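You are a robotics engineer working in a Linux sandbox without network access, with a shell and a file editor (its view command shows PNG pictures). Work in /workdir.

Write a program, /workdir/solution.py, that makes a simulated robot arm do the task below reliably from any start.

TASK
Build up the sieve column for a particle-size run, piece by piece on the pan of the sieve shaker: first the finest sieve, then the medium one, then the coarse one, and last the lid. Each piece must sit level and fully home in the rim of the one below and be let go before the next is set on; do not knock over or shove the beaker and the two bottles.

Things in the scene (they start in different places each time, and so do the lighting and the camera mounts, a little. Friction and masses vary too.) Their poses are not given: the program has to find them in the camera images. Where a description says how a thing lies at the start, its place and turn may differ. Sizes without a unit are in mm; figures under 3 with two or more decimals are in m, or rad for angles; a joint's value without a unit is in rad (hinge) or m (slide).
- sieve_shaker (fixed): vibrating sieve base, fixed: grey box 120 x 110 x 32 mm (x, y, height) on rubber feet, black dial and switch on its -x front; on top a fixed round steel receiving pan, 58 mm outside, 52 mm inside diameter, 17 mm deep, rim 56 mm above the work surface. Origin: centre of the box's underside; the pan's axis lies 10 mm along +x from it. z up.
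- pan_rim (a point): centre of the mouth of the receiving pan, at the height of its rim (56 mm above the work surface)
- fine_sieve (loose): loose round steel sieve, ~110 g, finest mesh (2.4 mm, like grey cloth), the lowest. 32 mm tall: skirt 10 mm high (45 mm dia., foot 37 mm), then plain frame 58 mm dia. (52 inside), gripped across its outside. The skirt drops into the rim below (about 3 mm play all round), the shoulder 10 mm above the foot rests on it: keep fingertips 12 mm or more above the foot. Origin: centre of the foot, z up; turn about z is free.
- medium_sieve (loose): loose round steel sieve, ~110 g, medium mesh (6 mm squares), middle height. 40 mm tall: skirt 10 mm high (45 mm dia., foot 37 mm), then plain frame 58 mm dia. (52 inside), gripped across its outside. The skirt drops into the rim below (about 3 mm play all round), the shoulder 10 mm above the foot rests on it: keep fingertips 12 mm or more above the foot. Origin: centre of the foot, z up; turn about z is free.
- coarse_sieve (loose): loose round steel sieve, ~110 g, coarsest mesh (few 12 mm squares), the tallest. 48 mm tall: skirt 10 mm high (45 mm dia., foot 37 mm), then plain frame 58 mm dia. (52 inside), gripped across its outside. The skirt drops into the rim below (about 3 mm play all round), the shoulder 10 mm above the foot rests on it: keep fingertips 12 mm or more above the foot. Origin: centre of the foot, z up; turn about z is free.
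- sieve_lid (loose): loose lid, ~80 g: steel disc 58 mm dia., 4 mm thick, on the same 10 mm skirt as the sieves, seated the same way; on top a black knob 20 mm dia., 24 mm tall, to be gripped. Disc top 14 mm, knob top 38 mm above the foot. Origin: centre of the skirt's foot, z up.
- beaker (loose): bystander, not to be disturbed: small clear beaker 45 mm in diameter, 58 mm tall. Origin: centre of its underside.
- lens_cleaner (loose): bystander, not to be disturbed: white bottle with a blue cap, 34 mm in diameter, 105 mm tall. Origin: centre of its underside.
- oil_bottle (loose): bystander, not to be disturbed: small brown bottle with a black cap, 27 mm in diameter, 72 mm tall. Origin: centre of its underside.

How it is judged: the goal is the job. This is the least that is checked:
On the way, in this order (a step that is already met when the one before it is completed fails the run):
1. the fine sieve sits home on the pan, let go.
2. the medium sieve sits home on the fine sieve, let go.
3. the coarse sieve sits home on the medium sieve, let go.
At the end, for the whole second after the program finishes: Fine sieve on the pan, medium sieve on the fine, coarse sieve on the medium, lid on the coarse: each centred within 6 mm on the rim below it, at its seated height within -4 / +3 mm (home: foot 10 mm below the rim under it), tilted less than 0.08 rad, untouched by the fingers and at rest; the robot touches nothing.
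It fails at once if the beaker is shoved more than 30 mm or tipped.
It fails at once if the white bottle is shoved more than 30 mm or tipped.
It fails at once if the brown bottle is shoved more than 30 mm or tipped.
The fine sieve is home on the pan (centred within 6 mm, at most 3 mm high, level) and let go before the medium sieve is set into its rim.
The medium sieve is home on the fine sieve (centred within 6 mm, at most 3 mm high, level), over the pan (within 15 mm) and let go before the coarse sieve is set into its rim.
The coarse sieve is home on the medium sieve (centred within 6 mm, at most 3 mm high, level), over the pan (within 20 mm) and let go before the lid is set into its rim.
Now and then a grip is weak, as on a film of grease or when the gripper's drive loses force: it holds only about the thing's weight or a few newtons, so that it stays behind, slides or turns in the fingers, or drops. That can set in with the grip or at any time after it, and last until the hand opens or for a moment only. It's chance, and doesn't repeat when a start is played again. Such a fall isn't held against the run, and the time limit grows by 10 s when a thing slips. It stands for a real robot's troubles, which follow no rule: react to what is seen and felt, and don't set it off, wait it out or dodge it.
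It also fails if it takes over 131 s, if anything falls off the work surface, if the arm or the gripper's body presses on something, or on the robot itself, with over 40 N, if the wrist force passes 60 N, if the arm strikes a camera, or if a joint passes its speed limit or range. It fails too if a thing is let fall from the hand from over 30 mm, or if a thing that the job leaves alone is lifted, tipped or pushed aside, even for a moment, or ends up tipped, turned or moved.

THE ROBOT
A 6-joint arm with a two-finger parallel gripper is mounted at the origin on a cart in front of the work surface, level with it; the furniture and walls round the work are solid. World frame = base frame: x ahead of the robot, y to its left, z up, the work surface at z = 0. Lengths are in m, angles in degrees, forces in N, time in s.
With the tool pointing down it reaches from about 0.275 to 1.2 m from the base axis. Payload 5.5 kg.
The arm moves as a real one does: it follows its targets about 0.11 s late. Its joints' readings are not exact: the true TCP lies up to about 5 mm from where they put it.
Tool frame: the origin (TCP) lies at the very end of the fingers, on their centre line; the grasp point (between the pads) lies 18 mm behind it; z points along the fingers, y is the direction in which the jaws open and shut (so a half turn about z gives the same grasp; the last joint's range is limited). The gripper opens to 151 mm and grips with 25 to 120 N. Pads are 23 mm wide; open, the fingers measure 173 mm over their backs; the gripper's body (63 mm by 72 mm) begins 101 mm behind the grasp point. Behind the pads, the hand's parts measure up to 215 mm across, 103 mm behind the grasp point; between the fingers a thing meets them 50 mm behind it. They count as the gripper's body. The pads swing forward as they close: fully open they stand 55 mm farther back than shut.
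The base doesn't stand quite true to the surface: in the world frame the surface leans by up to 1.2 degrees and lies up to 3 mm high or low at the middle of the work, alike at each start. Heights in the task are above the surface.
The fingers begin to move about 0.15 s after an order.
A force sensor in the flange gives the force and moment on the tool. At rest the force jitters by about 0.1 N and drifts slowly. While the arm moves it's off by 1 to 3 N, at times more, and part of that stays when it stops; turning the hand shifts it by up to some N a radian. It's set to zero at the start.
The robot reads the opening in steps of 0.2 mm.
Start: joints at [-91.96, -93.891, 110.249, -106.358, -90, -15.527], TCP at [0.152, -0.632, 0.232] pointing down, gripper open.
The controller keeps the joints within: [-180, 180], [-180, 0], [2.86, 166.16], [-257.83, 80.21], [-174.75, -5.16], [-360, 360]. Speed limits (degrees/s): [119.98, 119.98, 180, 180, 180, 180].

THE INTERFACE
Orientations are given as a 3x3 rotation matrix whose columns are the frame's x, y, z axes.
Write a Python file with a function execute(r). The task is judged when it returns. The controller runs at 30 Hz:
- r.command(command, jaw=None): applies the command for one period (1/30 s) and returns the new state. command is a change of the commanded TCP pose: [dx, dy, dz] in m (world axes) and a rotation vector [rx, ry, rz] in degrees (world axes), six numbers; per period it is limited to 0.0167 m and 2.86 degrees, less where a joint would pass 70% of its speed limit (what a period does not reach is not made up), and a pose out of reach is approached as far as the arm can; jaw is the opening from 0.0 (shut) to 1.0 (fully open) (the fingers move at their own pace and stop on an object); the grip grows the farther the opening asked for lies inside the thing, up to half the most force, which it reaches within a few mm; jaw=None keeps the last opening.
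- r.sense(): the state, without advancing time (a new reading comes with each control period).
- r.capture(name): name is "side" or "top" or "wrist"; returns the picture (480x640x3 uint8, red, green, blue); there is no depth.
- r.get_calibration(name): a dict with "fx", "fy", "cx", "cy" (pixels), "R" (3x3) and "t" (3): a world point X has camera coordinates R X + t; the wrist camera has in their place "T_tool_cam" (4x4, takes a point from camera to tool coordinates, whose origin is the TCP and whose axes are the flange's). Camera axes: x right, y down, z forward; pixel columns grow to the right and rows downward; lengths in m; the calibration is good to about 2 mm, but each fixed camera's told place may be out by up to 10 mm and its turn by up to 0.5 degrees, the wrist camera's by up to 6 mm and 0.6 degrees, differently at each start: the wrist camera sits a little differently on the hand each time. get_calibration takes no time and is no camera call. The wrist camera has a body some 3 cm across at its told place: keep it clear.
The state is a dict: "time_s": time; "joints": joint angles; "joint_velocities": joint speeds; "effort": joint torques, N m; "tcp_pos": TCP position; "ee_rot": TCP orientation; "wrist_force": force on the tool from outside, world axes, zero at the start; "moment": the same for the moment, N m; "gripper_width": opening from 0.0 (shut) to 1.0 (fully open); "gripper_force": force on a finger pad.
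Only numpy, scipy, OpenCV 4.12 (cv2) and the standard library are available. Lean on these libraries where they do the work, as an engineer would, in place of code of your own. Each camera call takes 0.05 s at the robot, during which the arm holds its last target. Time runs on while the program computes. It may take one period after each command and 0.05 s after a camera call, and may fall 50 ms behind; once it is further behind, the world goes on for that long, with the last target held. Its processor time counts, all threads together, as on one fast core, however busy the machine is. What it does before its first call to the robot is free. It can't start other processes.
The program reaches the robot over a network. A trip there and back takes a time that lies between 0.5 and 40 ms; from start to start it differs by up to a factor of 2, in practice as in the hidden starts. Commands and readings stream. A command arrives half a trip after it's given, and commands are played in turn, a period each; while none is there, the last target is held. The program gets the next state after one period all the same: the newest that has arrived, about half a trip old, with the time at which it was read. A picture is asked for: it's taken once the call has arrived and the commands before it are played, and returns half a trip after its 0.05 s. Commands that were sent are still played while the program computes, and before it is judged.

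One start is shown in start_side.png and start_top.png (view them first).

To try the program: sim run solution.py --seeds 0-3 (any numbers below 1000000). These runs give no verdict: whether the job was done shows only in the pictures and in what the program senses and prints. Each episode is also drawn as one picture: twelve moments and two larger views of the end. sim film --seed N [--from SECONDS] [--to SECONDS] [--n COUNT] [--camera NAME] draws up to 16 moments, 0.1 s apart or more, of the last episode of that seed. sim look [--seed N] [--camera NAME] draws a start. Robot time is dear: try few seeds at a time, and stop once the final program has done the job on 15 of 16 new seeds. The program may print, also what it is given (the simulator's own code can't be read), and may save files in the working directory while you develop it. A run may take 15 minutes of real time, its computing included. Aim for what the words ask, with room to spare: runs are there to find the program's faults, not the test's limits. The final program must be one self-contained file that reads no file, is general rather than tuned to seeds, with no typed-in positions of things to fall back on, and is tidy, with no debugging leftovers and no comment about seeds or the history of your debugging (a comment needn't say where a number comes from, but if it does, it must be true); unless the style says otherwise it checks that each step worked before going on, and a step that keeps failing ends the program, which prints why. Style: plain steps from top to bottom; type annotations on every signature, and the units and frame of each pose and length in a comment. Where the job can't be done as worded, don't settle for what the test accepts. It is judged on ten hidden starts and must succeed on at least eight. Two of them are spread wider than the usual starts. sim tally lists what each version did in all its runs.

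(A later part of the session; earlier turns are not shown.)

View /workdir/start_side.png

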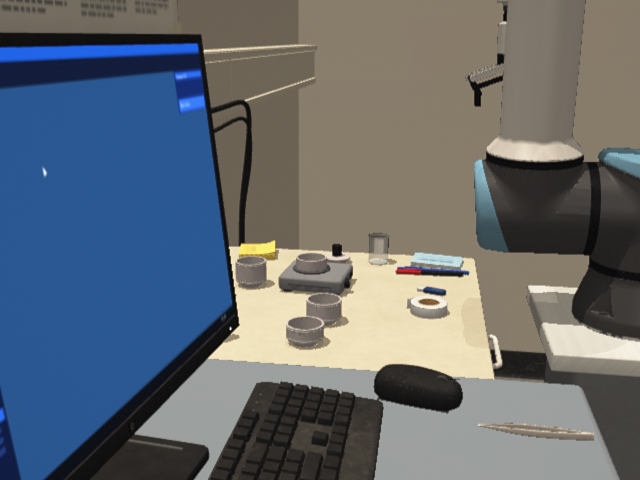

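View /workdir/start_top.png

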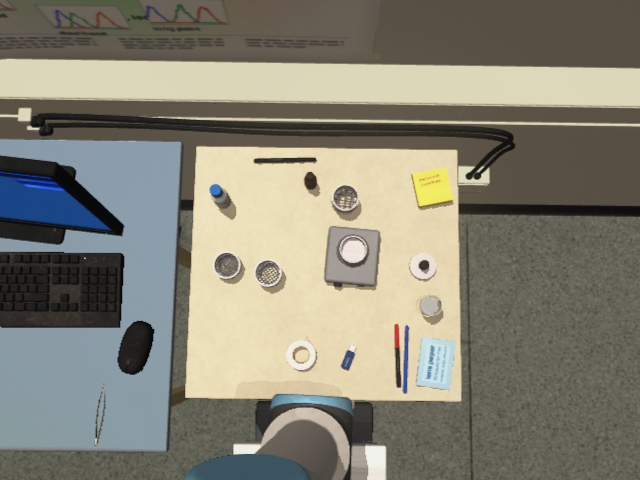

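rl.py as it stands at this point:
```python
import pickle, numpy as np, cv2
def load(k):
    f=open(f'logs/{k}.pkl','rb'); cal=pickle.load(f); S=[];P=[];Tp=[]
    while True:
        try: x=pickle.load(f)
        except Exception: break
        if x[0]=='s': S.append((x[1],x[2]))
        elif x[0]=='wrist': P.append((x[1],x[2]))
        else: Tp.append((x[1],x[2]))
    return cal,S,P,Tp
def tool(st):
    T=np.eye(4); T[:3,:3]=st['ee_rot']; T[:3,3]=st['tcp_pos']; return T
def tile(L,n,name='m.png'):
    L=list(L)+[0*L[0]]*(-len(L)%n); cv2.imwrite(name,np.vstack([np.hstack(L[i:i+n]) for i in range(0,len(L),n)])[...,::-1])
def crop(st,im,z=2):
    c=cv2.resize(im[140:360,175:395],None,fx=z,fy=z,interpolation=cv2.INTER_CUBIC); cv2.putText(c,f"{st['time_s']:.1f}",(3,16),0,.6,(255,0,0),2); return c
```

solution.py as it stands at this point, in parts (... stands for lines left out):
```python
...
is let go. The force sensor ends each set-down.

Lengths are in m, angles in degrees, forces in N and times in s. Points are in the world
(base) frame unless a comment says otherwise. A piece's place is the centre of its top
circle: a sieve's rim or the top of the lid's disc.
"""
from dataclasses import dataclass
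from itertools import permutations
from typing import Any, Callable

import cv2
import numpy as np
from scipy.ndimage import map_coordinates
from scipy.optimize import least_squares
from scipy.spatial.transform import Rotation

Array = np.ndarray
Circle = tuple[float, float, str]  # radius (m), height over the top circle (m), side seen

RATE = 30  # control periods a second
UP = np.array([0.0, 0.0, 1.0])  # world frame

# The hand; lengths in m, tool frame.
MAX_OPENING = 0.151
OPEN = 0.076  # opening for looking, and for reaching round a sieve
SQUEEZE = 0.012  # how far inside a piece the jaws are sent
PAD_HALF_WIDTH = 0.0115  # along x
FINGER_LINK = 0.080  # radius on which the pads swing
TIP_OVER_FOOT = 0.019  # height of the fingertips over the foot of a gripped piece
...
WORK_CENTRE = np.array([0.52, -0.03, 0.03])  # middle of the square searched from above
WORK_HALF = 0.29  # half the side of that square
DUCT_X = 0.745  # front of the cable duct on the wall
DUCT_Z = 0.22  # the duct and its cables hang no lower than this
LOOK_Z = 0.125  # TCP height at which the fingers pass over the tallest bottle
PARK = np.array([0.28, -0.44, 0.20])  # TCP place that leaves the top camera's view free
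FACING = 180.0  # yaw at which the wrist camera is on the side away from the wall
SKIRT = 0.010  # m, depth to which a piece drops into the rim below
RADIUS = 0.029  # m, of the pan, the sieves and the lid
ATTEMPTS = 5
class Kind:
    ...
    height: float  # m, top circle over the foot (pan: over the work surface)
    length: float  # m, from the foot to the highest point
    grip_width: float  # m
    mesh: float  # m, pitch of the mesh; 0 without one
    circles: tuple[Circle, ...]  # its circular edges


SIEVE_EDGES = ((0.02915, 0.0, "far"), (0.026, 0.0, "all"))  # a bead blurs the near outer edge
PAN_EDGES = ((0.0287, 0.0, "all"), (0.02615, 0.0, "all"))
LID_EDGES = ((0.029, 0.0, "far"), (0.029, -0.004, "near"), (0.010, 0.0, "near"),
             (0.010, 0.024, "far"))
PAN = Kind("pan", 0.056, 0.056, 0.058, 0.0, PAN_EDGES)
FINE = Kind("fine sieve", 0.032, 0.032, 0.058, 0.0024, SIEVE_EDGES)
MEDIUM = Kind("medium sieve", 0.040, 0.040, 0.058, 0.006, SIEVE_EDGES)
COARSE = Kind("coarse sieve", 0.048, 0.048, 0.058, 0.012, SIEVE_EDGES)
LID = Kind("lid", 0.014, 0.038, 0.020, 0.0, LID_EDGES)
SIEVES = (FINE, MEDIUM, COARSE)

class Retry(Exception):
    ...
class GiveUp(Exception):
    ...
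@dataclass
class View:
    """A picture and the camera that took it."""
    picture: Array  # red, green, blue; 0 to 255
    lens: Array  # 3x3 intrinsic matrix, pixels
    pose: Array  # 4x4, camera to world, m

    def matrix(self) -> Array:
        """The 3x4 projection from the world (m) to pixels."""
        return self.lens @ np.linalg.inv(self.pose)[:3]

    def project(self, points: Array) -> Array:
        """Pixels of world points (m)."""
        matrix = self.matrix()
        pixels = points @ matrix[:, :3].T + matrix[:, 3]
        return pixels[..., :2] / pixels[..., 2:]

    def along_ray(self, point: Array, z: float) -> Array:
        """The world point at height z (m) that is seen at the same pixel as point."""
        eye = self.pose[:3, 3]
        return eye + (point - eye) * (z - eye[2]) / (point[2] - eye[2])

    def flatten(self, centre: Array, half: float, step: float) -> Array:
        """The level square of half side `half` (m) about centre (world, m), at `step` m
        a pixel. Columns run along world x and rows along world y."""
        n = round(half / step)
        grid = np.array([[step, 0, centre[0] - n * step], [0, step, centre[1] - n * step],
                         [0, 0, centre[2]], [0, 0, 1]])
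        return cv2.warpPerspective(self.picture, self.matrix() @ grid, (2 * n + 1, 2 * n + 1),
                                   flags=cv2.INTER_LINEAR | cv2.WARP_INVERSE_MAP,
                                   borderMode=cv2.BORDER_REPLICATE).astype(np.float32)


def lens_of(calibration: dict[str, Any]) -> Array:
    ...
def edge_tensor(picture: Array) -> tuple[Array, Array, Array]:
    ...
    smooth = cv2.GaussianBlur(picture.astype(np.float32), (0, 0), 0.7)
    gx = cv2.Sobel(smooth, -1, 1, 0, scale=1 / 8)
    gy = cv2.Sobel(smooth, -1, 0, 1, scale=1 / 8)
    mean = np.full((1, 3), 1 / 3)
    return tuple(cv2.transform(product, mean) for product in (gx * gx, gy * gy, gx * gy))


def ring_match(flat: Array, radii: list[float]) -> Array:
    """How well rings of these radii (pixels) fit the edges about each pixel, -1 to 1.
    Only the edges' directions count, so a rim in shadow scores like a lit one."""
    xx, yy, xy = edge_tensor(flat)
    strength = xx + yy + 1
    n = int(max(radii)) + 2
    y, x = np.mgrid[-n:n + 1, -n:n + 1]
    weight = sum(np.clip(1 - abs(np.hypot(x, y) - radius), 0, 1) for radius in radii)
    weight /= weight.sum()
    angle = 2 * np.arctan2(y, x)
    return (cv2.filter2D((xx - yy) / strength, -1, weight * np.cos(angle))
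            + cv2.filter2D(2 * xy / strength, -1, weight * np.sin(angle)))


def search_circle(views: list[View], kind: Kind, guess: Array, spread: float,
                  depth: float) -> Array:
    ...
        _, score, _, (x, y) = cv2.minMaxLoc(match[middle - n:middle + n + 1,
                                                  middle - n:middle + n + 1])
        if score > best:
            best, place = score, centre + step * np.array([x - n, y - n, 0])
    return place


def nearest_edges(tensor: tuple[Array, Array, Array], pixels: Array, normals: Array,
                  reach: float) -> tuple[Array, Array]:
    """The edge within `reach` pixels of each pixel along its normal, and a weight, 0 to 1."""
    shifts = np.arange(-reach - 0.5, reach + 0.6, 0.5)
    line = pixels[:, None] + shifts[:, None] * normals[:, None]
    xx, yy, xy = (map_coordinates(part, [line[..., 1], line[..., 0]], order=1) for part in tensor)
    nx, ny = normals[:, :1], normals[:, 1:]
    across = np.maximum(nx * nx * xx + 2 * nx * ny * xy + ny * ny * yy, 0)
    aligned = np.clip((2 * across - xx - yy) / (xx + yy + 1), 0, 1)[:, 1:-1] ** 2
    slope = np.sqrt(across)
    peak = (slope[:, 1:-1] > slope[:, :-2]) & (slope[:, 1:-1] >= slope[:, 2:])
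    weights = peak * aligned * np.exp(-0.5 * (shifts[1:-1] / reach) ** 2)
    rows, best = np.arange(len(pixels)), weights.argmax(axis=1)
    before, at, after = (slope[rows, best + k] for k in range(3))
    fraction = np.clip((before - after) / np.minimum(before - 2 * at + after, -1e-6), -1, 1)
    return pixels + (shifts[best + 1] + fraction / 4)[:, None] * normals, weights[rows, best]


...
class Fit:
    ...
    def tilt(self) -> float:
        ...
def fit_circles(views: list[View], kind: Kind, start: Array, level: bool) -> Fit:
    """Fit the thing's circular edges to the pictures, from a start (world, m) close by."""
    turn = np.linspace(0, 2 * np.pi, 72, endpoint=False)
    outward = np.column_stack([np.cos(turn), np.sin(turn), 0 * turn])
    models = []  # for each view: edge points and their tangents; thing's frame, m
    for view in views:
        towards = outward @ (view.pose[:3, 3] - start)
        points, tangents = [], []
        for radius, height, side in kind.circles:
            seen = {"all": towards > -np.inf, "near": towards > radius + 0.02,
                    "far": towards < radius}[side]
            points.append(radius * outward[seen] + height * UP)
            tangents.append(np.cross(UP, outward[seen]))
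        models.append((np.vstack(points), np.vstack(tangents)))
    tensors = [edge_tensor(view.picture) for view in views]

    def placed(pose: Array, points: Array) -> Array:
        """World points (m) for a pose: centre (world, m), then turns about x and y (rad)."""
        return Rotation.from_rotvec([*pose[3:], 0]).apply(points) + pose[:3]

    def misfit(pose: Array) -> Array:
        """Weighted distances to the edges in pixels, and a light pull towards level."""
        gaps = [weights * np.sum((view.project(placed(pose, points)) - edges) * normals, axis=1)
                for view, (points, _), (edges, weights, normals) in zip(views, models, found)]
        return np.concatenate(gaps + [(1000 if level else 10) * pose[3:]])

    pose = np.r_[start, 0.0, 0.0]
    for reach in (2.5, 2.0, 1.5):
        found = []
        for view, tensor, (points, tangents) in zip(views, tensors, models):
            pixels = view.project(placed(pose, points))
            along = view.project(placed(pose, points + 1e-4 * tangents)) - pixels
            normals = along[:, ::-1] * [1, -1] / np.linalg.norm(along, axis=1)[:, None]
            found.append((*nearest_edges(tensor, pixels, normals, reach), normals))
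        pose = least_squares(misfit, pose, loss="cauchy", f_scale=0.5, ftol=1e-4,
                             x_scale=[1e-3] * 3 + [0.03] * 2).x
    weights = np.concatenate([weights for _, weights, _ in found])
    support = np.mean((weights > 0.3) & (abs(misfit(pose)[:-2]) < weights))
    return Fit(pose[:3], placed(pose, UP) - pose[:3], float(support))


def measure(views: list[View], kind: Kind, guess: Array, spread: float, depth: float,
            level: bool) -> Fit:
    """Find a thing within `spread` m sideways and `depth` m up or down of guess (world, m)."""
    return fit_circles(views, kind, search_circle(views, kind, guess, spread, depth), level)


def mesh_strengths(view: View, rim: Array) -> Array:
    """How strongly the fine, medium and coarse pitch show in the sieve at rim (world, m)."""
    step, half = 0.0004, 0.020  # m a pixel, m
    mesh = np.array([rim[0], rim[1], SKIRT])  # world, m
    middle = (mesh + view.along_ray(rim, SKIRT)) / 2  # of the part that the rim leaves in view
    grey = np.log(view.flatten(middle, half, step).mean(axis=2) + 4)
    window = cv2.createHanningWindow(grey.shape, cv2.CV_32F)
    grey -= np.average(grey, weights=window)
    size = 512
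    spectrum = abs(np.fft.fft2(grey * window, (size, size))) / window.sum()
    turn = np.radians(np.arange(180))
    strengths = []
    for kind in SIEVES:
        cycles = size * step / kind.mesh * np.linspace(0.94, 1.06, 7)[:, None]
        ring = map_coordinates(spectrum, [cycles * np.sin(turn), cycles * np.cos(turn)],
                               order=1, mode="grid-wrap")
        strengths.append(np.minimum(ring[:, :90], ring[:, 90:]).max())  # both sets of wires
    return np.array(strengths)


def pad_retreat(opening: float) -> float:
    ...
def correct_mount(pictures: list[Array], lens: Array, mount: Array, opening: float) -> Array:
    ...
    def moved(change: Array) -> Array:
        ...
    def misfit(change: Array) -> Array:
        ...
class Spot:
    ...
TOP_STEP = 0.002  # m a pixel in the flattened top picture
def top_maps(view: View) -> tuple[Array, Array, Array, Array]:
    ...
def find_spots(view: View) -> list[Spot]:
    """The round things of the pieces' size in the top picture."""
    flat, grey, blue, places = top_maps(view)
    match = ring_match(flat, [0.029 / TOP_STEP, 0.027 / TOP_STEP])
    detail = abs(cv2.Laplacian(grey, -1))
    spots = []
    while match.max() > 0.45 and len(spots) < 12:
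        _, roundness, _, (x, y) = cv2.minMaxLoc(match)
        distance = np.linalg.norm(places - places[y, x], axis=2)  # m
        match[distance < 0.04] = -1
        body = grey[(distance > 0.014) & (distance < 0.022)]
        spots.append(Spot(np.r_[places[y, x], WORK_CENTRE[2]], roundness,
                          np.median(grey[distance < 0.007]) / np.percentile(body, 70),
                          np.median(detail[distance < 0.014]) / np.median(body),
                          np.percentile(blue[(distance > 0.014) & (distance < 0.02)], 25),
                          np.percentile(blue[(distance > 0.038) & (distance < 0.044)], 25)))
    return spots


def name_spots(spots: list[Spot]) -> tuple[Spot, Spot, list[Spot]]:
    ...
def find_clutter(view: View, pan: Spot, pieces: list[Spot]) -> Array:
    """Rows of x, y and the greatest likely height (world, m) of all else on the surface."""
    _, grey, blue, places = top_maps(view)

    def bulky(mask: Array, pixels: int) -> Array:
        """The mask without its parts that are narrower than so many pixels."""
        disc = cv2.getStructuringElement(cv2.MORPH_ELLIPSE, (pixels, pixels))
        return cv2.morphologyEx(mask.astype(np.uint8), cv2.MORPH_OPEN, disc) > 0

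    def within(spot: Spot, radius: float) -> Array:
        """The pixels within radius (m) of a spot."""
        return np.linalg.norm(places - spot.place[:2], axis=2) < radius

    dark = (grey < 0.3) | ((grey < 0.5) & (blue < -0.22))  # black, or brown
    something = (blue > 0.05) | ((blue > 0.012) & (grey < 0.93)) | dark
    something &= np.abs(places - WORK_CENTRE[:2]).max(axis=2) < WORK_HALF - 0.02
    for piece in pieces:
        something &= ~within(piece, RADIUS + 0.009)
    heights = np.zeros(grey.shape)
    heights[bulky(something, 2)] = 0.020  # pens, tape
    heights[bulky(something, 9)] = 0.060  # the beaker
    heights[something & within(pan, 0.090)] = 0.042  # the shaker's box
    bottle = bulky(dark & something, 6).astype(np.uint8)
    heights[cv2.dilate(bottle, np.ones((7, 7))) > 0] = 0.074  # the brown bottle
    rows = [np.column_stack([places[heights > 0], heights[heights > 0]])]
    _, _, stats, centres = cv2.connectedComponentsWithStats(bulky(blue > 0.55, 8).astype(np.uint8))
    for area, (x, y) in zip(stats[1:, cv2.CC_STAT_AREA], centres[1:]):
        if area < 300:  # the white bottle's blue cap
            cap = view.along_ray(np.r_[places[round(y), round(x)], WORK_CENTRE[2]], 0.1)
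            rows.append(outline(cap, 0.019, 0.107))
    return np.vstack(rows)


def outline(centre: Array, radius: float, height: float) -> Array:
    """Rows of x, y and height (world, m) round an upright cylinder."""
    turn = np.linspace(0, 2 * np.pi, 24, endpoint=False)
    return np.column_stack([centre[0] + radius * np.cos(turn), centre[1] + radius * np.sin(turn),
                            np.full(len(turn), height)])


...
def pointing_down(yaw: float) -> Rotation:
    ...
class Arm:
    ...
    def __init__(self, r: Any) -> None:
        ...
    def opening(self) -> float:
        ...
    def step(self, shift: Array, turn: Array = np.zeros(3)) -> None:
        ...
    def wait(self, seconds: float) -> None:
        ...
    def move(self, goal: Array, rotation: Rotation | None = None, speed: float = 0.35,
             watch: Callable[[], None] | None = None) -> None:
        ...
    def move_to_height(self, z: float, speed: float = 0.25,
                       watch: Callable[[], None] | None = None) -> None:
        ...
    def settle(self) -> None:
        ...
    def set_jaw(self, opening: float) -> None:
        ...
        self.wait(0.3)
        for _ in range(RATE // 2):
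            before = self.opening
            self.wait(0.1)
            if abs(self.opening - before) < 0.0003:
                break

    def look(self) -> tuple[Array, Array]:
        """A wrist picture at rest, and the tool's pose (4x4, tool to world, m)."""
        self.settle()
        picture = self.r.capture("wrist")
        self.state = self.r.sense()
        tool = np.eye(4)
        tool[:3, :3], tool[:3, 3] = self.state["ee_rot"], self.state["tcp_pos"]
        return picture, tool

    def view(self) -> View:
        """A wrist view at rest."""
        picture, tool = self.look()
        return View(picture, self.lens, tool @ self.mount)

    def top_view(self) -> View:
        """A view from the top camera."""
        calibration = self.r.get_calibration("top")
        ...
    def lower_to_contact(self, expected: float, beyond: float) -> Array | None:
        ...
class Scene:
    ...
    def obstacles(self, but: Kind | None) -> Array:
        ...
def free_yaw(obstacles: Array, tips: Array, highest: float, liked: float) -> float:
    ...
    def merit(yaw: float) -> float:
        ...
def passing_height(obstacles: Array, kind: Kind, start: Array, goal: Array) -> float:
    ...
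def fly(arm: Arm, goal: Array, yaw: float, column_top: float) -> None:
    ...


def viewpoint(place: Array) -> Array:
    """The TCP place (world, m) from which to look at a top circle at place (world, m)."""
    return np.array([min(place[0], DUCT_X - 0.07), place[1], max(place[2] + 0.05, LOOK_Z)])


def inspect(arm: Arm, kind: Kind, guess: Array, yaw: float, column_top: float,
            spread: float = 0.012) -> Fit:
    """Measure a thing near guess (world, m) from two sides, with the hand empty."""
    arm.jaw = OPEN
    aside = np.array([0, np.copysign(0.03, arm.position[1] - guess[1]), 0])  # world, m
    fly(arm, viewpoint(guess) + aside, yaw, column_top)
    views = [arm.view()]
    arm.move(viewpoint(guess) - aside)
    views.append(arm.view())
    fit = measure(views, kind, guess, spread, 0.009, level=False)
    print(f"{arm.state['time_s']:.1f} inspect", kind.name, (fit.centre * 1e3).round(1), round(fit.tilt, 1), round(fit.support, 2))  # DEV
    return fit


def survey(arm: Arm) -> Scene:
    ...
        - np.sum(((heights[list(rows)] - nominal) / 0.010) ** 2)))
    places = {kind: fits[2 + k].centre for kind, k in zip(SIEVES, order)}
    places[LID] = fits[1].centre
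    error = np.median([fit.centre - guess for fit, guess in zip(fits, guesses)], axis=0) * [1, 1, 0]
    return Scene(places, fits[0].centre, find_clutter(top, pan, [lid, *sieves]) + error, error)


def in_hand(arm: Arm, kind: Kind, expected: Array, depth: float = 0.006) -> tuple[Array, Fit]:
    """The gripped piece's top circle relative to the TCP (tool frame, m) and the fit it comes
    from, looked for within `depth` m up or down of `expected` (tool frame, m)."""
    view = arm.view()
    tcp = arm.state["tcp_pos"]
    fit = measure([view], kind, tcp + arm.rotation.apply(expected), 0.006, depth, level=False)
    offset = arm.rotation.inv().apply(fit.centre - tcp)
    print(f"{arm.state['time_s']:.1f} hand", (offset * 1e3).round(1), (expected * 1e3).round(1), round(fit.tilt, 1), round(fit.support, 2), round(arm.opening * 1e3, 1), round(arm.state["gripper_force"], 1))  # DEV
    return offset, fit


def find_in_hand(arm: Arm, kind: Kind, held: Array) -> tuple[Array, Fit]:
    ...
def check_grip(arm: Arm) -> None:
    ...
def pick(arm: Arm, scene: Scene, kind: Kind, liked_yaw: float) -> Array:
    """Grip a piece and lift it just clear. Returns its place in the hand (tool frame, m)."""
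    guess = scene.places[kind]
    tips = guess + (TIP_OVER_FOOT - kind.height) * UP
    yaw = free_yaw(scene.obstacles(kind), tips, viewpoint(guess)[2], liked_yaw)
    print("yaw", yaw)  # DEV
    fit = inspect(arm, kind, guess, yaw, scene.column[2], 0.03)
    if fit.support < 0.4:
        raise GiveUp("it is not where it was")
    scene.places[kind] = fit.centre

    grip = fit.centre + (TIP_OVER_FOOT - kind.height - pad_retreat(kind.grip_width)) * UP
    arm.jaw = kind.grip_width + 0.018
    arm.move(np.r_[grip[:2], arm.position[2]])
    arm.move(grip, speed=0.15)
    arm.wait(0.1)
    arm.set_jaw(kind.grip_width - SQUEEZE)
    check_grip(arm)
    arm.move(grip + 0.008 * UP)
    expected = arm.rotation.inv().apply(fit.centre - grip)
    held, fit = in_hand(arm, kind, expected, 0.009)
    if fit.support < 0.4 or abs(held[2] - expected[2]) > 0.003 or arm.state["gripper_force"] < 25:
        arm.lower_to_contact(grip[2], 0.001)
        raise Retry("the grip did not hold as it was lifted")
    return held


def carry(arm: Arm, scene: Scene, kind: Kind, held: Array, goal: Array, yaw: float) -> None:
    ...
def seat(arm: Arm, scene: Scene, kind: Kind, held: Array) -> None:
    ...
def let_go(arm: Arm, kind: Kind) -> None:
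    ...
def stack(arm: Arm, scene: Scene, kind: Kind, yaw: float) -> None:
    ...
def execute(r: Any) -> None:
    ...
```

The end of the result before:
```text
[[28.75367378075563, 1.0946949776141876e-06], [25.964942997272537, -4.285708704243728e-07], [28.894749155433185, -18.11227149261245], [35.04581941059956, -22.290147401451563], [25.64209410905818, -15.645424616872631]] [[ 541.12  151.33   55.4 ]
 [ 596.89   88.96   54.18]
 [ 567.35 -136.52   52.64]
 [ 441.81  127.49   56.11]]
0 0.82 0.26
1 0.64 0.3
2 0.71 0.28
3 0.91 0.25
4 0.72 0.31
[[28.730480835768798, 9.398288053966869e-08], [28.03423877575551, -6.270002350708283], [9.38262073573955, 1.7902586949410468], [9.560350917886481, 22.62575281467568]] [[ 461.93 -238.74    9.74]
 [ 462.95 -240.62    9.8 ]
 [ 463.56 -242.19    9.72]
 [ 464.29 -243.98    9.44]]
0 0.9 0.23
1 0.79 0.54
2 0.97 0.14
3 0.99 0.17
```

```bash
cd /workdir; python3 - <<'E'
s=open('solution.py').read()
def rep(a,b):
    global s
    assert s.count(a)==1,(a,s.count(a)); s=s.replace(a,b)
def between(a,b,new):
    global s
    i=s.index(a); j=s.index(b,i); s=s[:i]+new+s[j:]
rep("from itertools","from functools import cached_property\nfrom itertools")
between("SIEVE_EDGES =","PAN = Kind",'''# Edges as they show in the wrist pictures. A bead blurs a sieve's near outer edge.
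SIEVE_EDGES = ((0.02915, 0.0, "far"), (0.026, 0.0, "all"))
PAN_EDGES = ((0.02875, 0.0, "all"), (0.026, 0.0, "all"), (0.0289, -0.0181, "near"),
             (0.035, -0.0223, "near"), (0.0256, -0.0156, "far"))  # rim, base, collar, floor
LID_EDGES = ((0.02875, 0.0, "far"), (0.02875, -0.003, "near"),
             (0.0094, 0.0018, "near"), (0.00955, 0.0226, "far"))  # disc, knob
''')
rep('''    def matrix(self) -> Array:
        """The 3x4''','''    @cached_property
    def tensor(self) -> tuple[Array, Array, Array]:
        """The picture's edge tensor."""
        return edge_tensor(self.picture)

    @cached_property
    def matrix(self) -> Array:
        """The 3x4''')
rep('''        matrix = self.matrix()
        pixels = points @ matrix[:, :3].T + matrix[:, 3]''','''        pixels = points @ self.matrix[:, :3].T + self.matrix[:, 3]''')
rep("self.matrix() @ grid","self.matrix @ grid")
rep('''    def along_ray(self, point: Array, z: float) -> Array:
        """The world point at height z (m) that is seen at the same pixel as point."""
        eye = self.pose[:3, 3]
        return eye + (point - eye) * (z - eye[2]) / (point[2] - eye[2])''','''    def along_ray(self, points: Array, z: float) -> Array:
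        """The world points at height z (m) that are seen at the same pixels as points."""
        eye = self.pose[:3, 3]
        return eye + (points - eye) * (z - eye[2]) / (points[..., 2:] - eye[2])''')
between("def ring_match","def nearest_edges",'''def compass(count: int) -> Array:
    """Level unit vectors, evenly spaced."""
    turn = np.linspace(0, 2 * np.pi, count, endpoint=False)
    return np.column_stack([np.cos(turn), np.sin(turn), np.zeros(count)])


def edge_points(kind: Kind, eye: Array, count: int) -> tuple[Array, Array]:
    """Points on those edges of an upright thing that show from eye, and their outward
    normals. All in m from the centre of its top circle, world axes."""
    outward = compass(count)
    towards = outward @ eye
    points, normals = [], []
    for radius, height, side in kind.circles:
        seen = {"all": np.full(count, True), "near": towards > radius + 0.02,
                "far": towards < radius}[side]
        points.append(radius * outward[seen] + height * UP)
        normals.append(outward[seen])
    return np.vstack(points), np.vstack(normals)


def edge_match(flat: Array, offsets: Array, normals: Array) -> Array:
    """How well edges at these offsets (pixels) and with these normals fit about each pixel,
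    -1 to 1. Only the edges' directions count, so a rim in shadow scores like a lit one."""
    xx, yy, xy = edge_tensor(flat)
    n = int(np.abs(offsets).max()) + 1
    x, y = np.round(offsets + n).astype(int).T
    angle = 2 * np.arctan2(normals[:, 1], normals[:, 0])
    match = 0
    for field, weights in ((xx - yy, np.cos(angle)), (2 * xy, np.sin(angle))):
        kernel = np.zeros((2 * n + 1, 2 * n + 1), np.float32)
        np.add.at(kernel, (y, x), weights / len(angle))
        match = match + cv2.filter2D(field / (xx + yy + 1), -1, kernel)
    return match


def likely_places(views: list[View], kind: Kind, guess: Array, spread: float,
                  depth: float) -> list[tuple[float, Array]]:
    """Scores and places (world, m) for an upright thing, best first: one for each height
    within `depth` m of guess, searched within `spread` m sideways."""
    step = 0.0006  # m a pixel
    n, margin = round(spread / step), round(0.04 / step)
    found = []
    for dz in np.linspace(-depth, depth, 2 * round(depth / 0.003) + 1):
        centre = guess + dz * UP
        match = 0
        for view in views:
            points, normals = edge_points(kind, view.pose[:3, 3] - centre, 300)
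            offsets = (view.along_ray(centre + points, centre[2]) - centre)[:, :2] / step
            match = match + edge_match(view.flatten(centre, (n + margin) * step, step),
                                       offsets, normals)
        _, score, _, (x, y) = cv2.minMaxLoc(match[margin:-margin, margin:-margin])
        found.append((score / len(views), centre + step * np.array([x - n, y - n, 0])))
    return sorted(found, key=lambda entry: -entry[0])


''')
between("    turn = np.linspace(0, 2 * np.pi, 72","    def placed",'''    models = [edge_points(kind, view.pose[:3, 3] - start, 72) for view in views]

''')
rep("for view, tensor, (points, tangents) in zip(views, tensors, models):","for view, (points, outward) in zip(views, models):")
rep("points + 1e-4 * tangents","points + 1e-4 * np.cross(UP, outward)")
rep("nearest_edges(tensor, pixels, normals, reach), normals","nearest_edges(view.tensor, pixels, normals, reach), normals")
rep("    return fit_circles(views, kind, search_circle(views, kind, guess, spread, depth), level)",'''    starts = likely_places(views, kind, guess, spread, depth)[:3]
    return max((fit_circles(views, kind, start, level) for _, start in starts),
               key=lambda fit: fit.support)''')
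rep("    match = ring_match(flat, [0.029 / TOP_STEP, 0.027 / TOP_STEP])",'''    normals = np.tile(compass(200), (2, 1))
    radii = np.repeat([0.029, 0.027], 200)[:, None]  # m
    match = edge_match(flat, normals[:, :2] * radii / TOP_STEP, normals)''')
between("    turn = np.linspace(0, 2 * np.pi, 24","\n\n# ----",'''    return radius * compass(24) + [centre[0], centre[1], height]
''')
rep("    dark = (grey < 0.3) | ((grey < 0.5) & (blue < -0.22))  # black, or brown",'''    black = np.percentile(grey, 0.3)  # haze lifts the darkest tones
    dark = (grey < black + 0.2 * (1 - black)) | ((grey < 0.55) & (blue < -0.2))  # or brown''')
between("def inspect","def in_hand",'''def look_twice(arm: Arm, place: Array, yaw: float, column_top: float) -> list[Look]:
    """Look at place (world, m) from its two sides, with the hand empty."""
    arm.jaw = OPEN
    aside = np.array([0, np.copysign(0.03, arm.position[1] - place[1]), 0])  # world, m
    fly(arm, viewpoint(place) + aside, yaw, column_top)
    first = arm.look()
    arm.move(viewpoint(place) - aside)
    return [first, arm.look()]


def inspect(arm: Arm, kind: Kind, guess: Array, yaw: float, column_top: float,
            spread: float = 0.012) -> Fit:
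    """Measure a thing within `spread` m of guess (world, m), with the hand empty."""
    views = [arm.view(look) for look in look_twice(arm, guess, yaw, column_top)]
    fit = measure(views, kind, guess, spread, 0.009, level=False)
    print(f"{arm.state['time_s']:.1f} inspect", kind.name, (fit.centre * 1e3).round(1), round(fit.tilt, 1), round(fit.support, 2))  # DEV
    return fit


def sort_sieves(pan: Array, lid: Array, rims: Array, strengths: Array) -> tuple[int, ...]:
    """Which of the rims (world, m) are the fine, medium and coarse sieve's: the order that
    best fits their mesh strengths and puts all five things on one nearly level surface."""
    tops = np.vstack([pan, lid, rims])
    across = tops[:, :2] - WORK_CENTRE[:2]
    # Covariance of the surface heights (m^2): noise, a common offset and a lean.
    covariance = 0.001 ** 2 * np.eye(5) + 0.004 ** 2 + 0.012 ** 2 * across @ across.T

    def merit(order: tuple[int, ...]) -> float:
        """Higher for a better fit."""
        surface = tops[:, 2] - [PAN.height, LID.height, 0, 0, 0]
        surface[2 + np.array(order)] -= [kind.height for kind in SIEVES]
        unevenness = np.sqrt(surface @ np.linalg.solve(covariance, surface))
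        print("  order", order, round(3 * np.log(strengths[order, range(3)]).sum() + 30, 1), round(unevenness, 1)) if unevenness < 11 else 0  # DEV
        return 3 * np.log(strengths[order, range(3)]).sum() - unevenness

    return max(permutations(range(3)), key=merit)


def survey(arm: Arm) -> Scene:
    """Find everything from above, then visit it with the wrist camera, which corrects that
    camera's mount and tells the sieves apart."""
    top = arm.top_view()
    pan, lid, sieves = name_spots(find_spots(top))
    assumed = [PAN, LID, MEDIUM, MEDIUM, MEDIUM]
    guesses = np.array([top.along_ray(spot.place, kind.height)
                        for spot, kind in zip([pan, lid, *sieves], assumed)])

    looks = {k: look_twice(arm, guesses[k], FACING, PAN.height) for k in np.argsort(guesses[:, 1])}
    pictures = [picture for pair in looks.values() for picture, _ in pair]
    told = arm.mount  # DEV
    arm.mount = correct_mount(pictures, arm.lens, arm.mount, arm.opening)
    print("mount", ((arm.mount - told)[:3, 3] * 1e3).round(1))  # DEV
    views = [[arm.view(look) for look in looks[k]] for k in range(5)]
    fits = [measure(pair, kind, guess, 0.028, 0.015 if kind is MEDIUM else 0.009, level=True)
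            for pair, kind, guess in zip(views, assumed, guesses)]
    for f, g in zip(fits, guesses): print("survey", (f.centre * 1e3).round(1), ((f.centre - g) * 1e3).round(1), round(f.support, 2))  # DEV
    if min(fit.support for fit in fits) < 0.4:
        raise GiveUp("the wrist camera does not confirm what the top camera found")

    tops = np.array([fit.centre for fit in fits])
    strengths = np.array([sum(mesh_strengths(view, tops[k]) for view in views[k]) for k in (2, 3, 4)])
    order = sort_sieves(tops[0], tops[1], tops[2:], strengths)
    places = {LID: tops[1]} | {kind: tops[2 + k] for kind, k in zip(SIEVES, order)}
    error = np.median(tops - guesses, axis=0) * [1, 1, 0]
    return Scene(places, tops[0], find_clutter(top, pan, [lid, *sieves]) + error, error)


''')
rep("Circle = tuple","Look = tuple[Array, Array]  # a wrist picture and the tool's pose (4x4, tool to world, m)\nCircle = tuple")
rep('''    def look(self) -> tuple[Array, Array]:
        """A wrist picture at rest, and the tool's pose (4x4, tool to world, m)."""''','''    def look(self) -> Look:
        """Take a wrist picture at rest."""''')
rep('''    def view(self) -> View:
        """A wrist view at rest."""
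        picture, tool = self.look()''','''    def view(self, look: Look) -> View:
        """A wrist picture with its camera, by the present estimate of the mount."""
        picture, tool = look''')
rep("    view = arm.view()\n","    view = arm.view(arm.look())\n")
rep("if fit.support < 0.4 or abs(held[2]","if fit.support < 0.3 or abs(held[2]")
open('solution.py','w').write(s)
E
python3 t4.py
cat > t8.py <<'E'
from solution import *; from rl import *; import time
np.set_printoptions(precision=1,suppress=True,linewidth=200)
for k,kind,c,ts,sp,dp in [(78208,PAN,[.541,.151,.055],(8,9.3),.012,.012),(26825,PAN,[.596,.089,.054],(8.8,10),.012,.012),(33704,PAN,[.567,-.1365,.0525],(9,10.3),.028,.012),(33704,LID,[.463,-.2386,.009],(52.5,53.7),.012,.009),(33704,LID,[.4645,-.2406,.017],(64,64.7),.006,.012),(33704,LID,[.465,-.242,.017],(72,72.6),.006,.012),(33704,LID,[.465,-.242,.017],(80,80.3),.006,.012),(56470,MEDIUM,[.527,-.165,.04],(0,4),.028,.015)]:
    cal,S,P,_=load(k); K=lens_of(cal['wrist']); M=correct_mount([p[1] for p in P[:5]],K,cal['wrist']['T_tool_cam'],P[4][0]['gripper_width']*.151)
    V=[View(im,K,tool(st)@M) for st,im in P if ts[0]<st['time_s']<ts[1]]; c=np.array(c); t=time.process_time()
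    f=measure(V,kind,c,sp,dp,False); print(k,kind.name,len(V),f.centre*1e3,round(f.tilt,1),round(f.support,2),round(time.process_time()-t,2),[(round(a,2),round(b[2]*1e3)) for a,b in likely_places(V,kind,c,sp,dp)][:6])
E
python3 t8.py
```

View /workdir/m.png

```text
[[ 12.   68.4   2.8  82.4   0.    4.1  74.9  72.5  77.3   3.6  52.4  39.2]
 [ 13.1  69.3   8.3  84.5   0.1   5.9  76.2  84.3  79.    7.1  56.1  41.9]
 [ 22.3  83.7  14.9  89.4   0.6  11.5  85.5  96.6  94.6  24.9  64.4  53.3]
 [ 39.6  94.5  19.6  97.1   2.7  18.8  89.6 103.9 110.9  40.9  71.   66.8]
 [ 70.9  96.2  20.5  98.3   4.   20.   90.2 104.9 113.   43.2  72.4  68. ]]
78208 pan 2 [541.1 151.3  55.4] 0.1 0.75 0.19 [(0.76, 55), (0.75, 52), (0.74, 58), (0.72, 61), (0.7, 49), (0.69, 64)]
26825 pan 2 [596.8  88.9  54.1] 0.7 0.69 0.19 [(0.65, 54), (0.64, 57), (0.61, 51), (0.59, 60), (0.55, 48), (0.53, 63)]
33704 pan 2 [ 567.4 -136.5   52.5] 0.5 0.71 0.21 [(0.7, 52), (0.68, 50), (0.67, 55), (0.64, 46), (0.63, 58), (0.6, 62)]
33704 lid 2 [ 462.  -238.8    9.7] 0.2 0.88 0.14 [(0.86, 9), (0.85, 12), (0.85, 6), (0.83, 15), (0.81, 3), (0.78, 18)]
33704 lid 1 [ 462.3 -240.8   18. ] 1.0 0.56 0.07 [(0.46, 14), (0.45, 17), (0.44, 11), (0.43, 20), (0.39, 8), (0.38, 23)]
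33704 lid 1 [ 462.9 -242.4   17.9] 0.9 0.54 0.07 [(0.46, 14), (0.46, 17), (0.44, 11), (0.43, 20), (0.4, 8), (0.38, 23)]
33704 lid 1 [ 463.8 -244.5   12.3] 0.6 0.65 0.07 [(0.54, 11), (0.53, 8), (0.52, 14), (0.51, 5), (0.47, 17), (0.42, 20)]
56470 medium sieve 1 [ 530.2 -181.9   47.5] 20.5 0.78 0.12 [(0.86, 49), (0.85, 52), (0.84, 55), (0.84, 46), (0.83, 37), (0.82, 34)]
```

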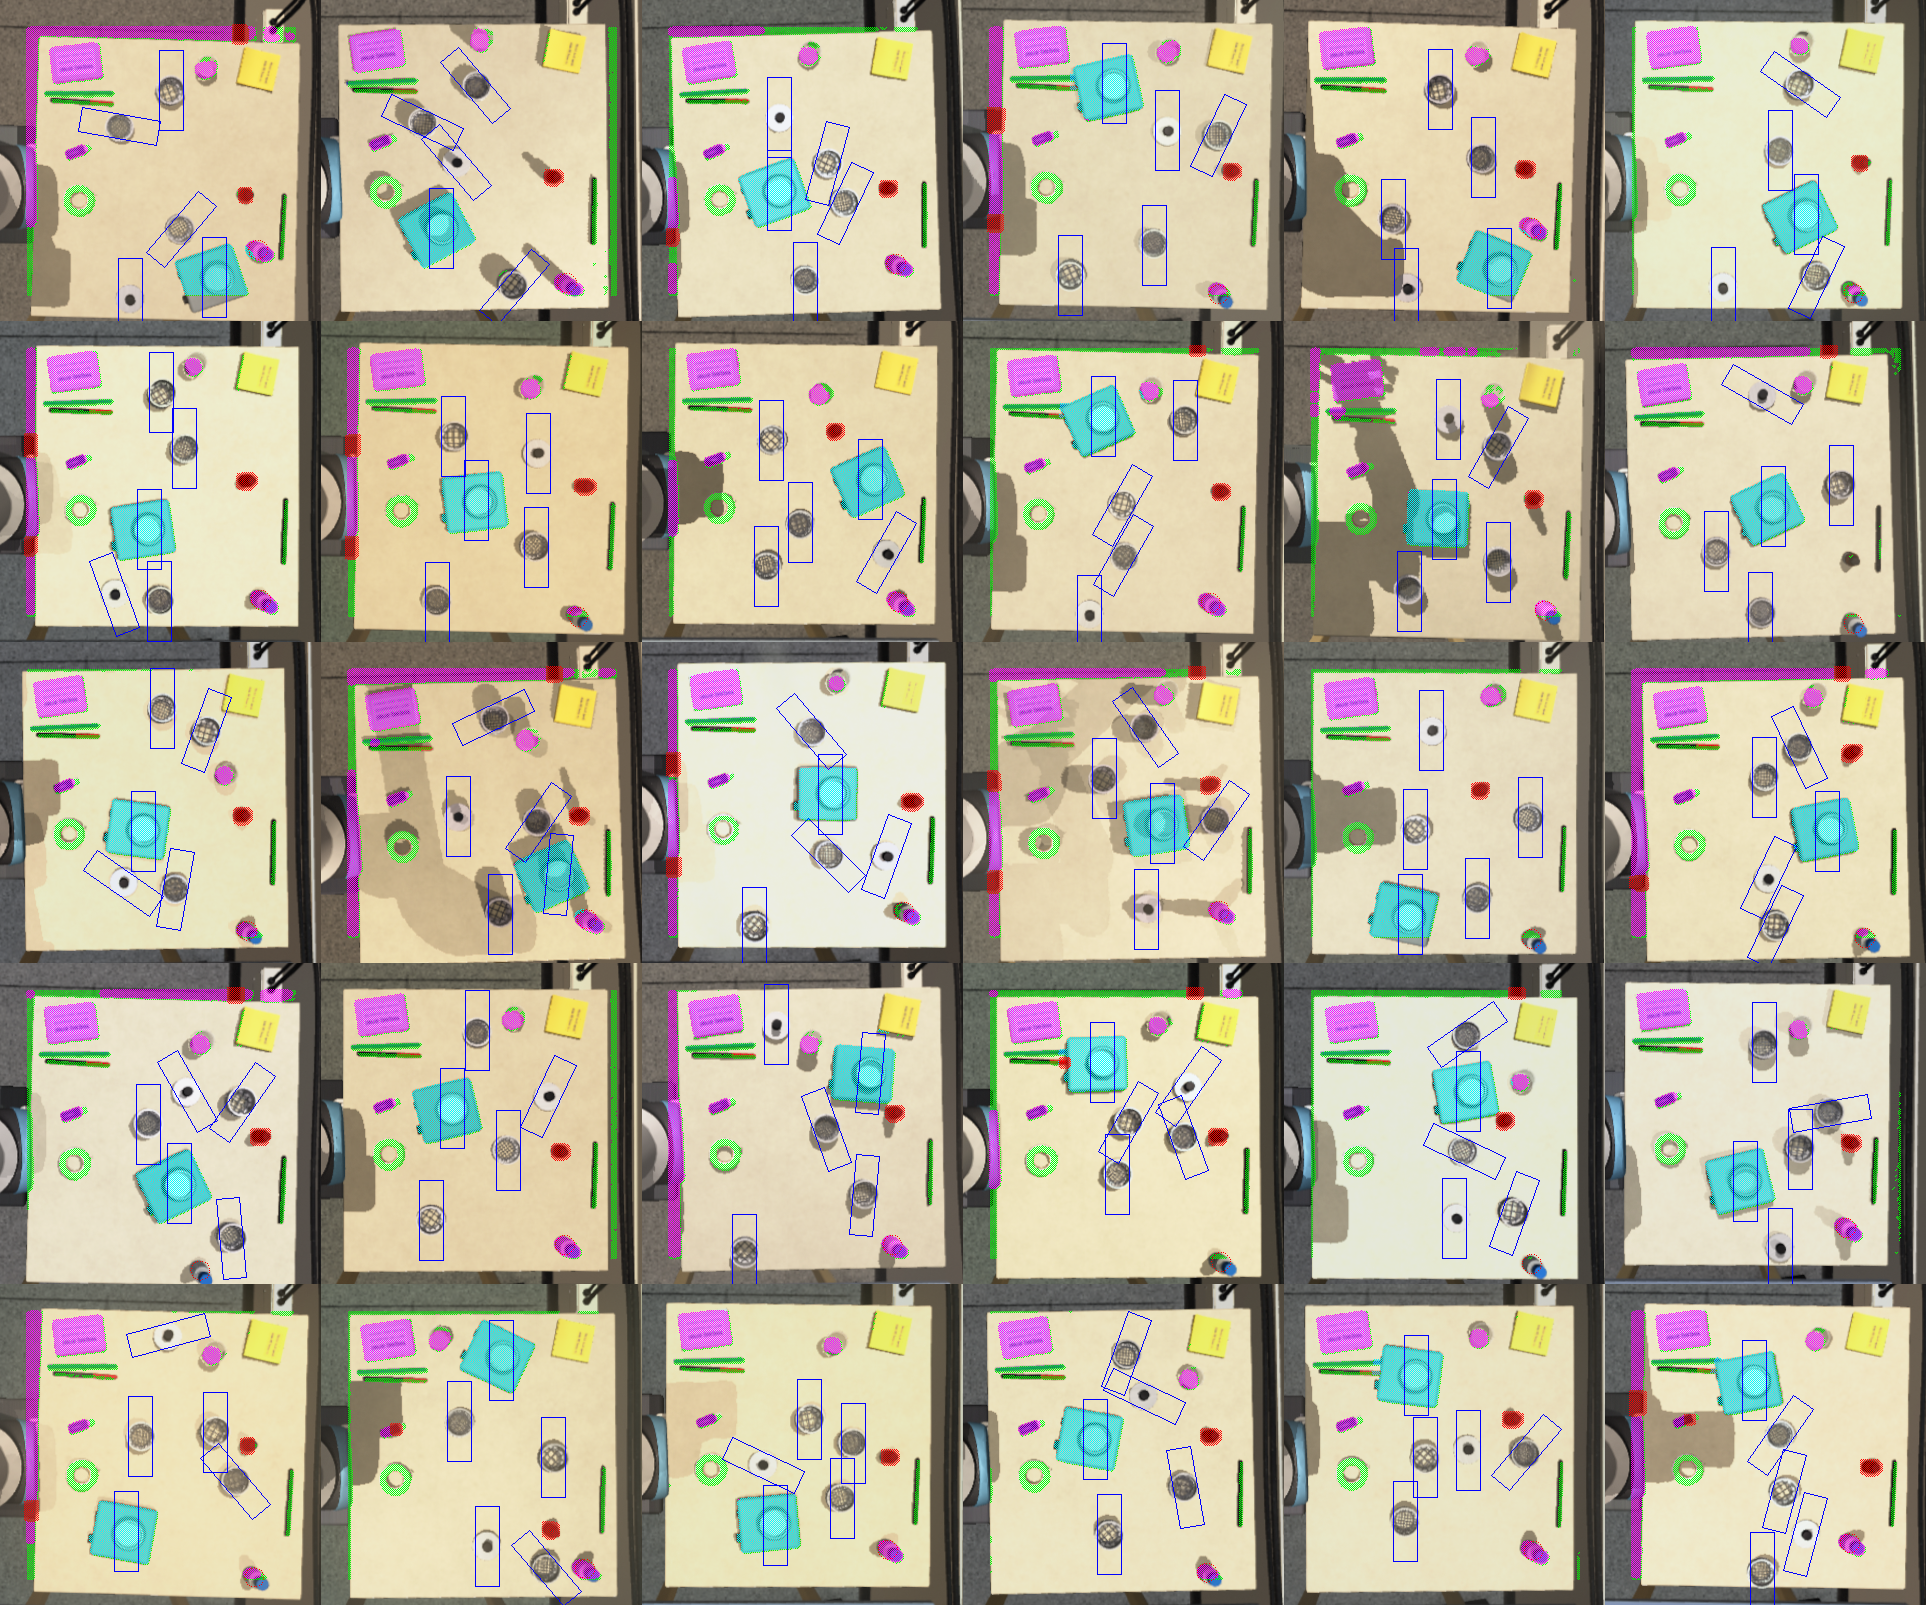

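```bash
cd /workdir; cat > ed.py <<'E'
s=open('/workdir/solution.py').read()
def rep(a,b):
    global s
    assert s.count(a)==1,(a,s.count(a)); s=s.replace(a,b)
def between(a,b,new):
    global s
    i=s.index(a); j=s.index(b,i); s=s[:i]+new+s[j:]
def save(): open('/workdir/solution.py','w').write(s)
E
python3 - <<'E'
from ed import *
between("    starts = likely_places","\n\ndef mesh_str",'''    fits = [fit_circles(views, kind, start, True)
            for _, start in likely_places(views, kind, guess, spread, depth)]
    best = max(fits, key=lambda fit: fit.support)
    return best if level else fit_circles(views, kind, best.centre, False)
''')
between("    black = np.percentile","    something = (blue",'''    # Dark against its surroundings, or brown; haze can lift a black cap to mid-grey.
    around = cv2.morphologyEx(grey, cv2.MORPH_CLOSE, np.ones((21, 21)))
    dark = (grey < 0.45 * around) | ((grey < 0.55) & (blue < -0.2))
''')
save()
E
python3 t8.py; cat >> t4.py <<'E'
F=np.array(F); bad=list(np.argsort(-F[:,0])[:3])+list(np.argsort(F[:,9])[:3]); print(bad,F[bad,0])
cv2.imwrite('m.png',np.vstack([np.hstack([vis[j] for j in bad]),np.hstack([vis[j] for j in (21,20,23,25,11,34)])]+[np.hstack(vis[i:i+6]) for i in range(40,58,6)])[...,::-1])
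E
python3 t4.py
```

View /workdir/m.png

```text
78208 pan 2 [541.1 151.3  55.4] 0.1 0.75 0.32 [(0.76, 55), (0.75, 52), (0.74, 58), (0.72, 61), (0.7, 49), (0.69, 64)]
26825 pan 2 [596.8  88.9  54.1] 0.7 0.68 0.31 [(0.65, 54), (0.64, 57), (0.61, 51), (0.59, 60), (0.55, 48), (0.53, 63)]
33704 pan 2 [ 567.4 -136.5   52.5] 0.5 0.7 0.33 [(0.7, 52), (0.68, 50), (0.67, 55), (0.64, 46), (0.63, 58), (0.6, 62)]
33704 lid 2 [ 462.  -238.8    9.7] 0.2 0.88 0.2 [(0.86, 9), (0.85, 12), (0.85, 6), (0.83, 15), (0.81, 3), (0.78, 18)]
33704 lid 1 [ 462.3 -240.8   18. ] 1.0 0.56 0.14 [(0.46, 14), (0.45, 17), (0.44, 11), (0.43, 20), (0.39, 8), (0.38, 23)]
33704 lid 1 [ 462.9 -242.4   17.8] 1.0 0.54 0.13 [(0.46, 14), (0.46, 17), (0.44, 11), (0.43, 20), (0.4, 8), (0.38, 23)]
33704 lid 1 [ 463.8 -244.5   12.3] 0.5 0.64 0.13 [(0.54, 11), (0.53, 8), (0.52, 14), (0.51, 5), (0.47, 17), (0.42, 20)]
56470 medium sieve 1 [ 536.1 -185.2   35.9] 0.4 0.88 0.19 [(0.86, 49), (0.85, 52), (0.84, 55), (0.84, 46), (0.83, 37), (0.82, 34)]
[[ 12.   68.4   2.8  82.4   0.    4.1  74.9  72.5  77.3   3.6  52.4  39.2]
 [ 13.1  69.3   8.3  84.5   0.1   5.9  76.2  84.3  79.    7.1  56.1  41.9]
 [ 22.3  83.7  14.9  89.4   0.6  11.5  85.5  96.6  94.6  24.9  64.4  53.3]
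 [ 39.6  94.5  19.6  97.1   2.7  18.8  89.6 103.9 110.9  40.9  71.   66.8]
 [ 70.9  96.2  20.5  98.3   4.   20.   90.2 104.9 113.   43.2  72.4  68. ]]
[np.int64(106), np.int64(71), np.int64(100), np.int64(68), np.int64(97), np.int64(42)] [0.71 0.51 0.41 0.28 0.33 0.35]
```

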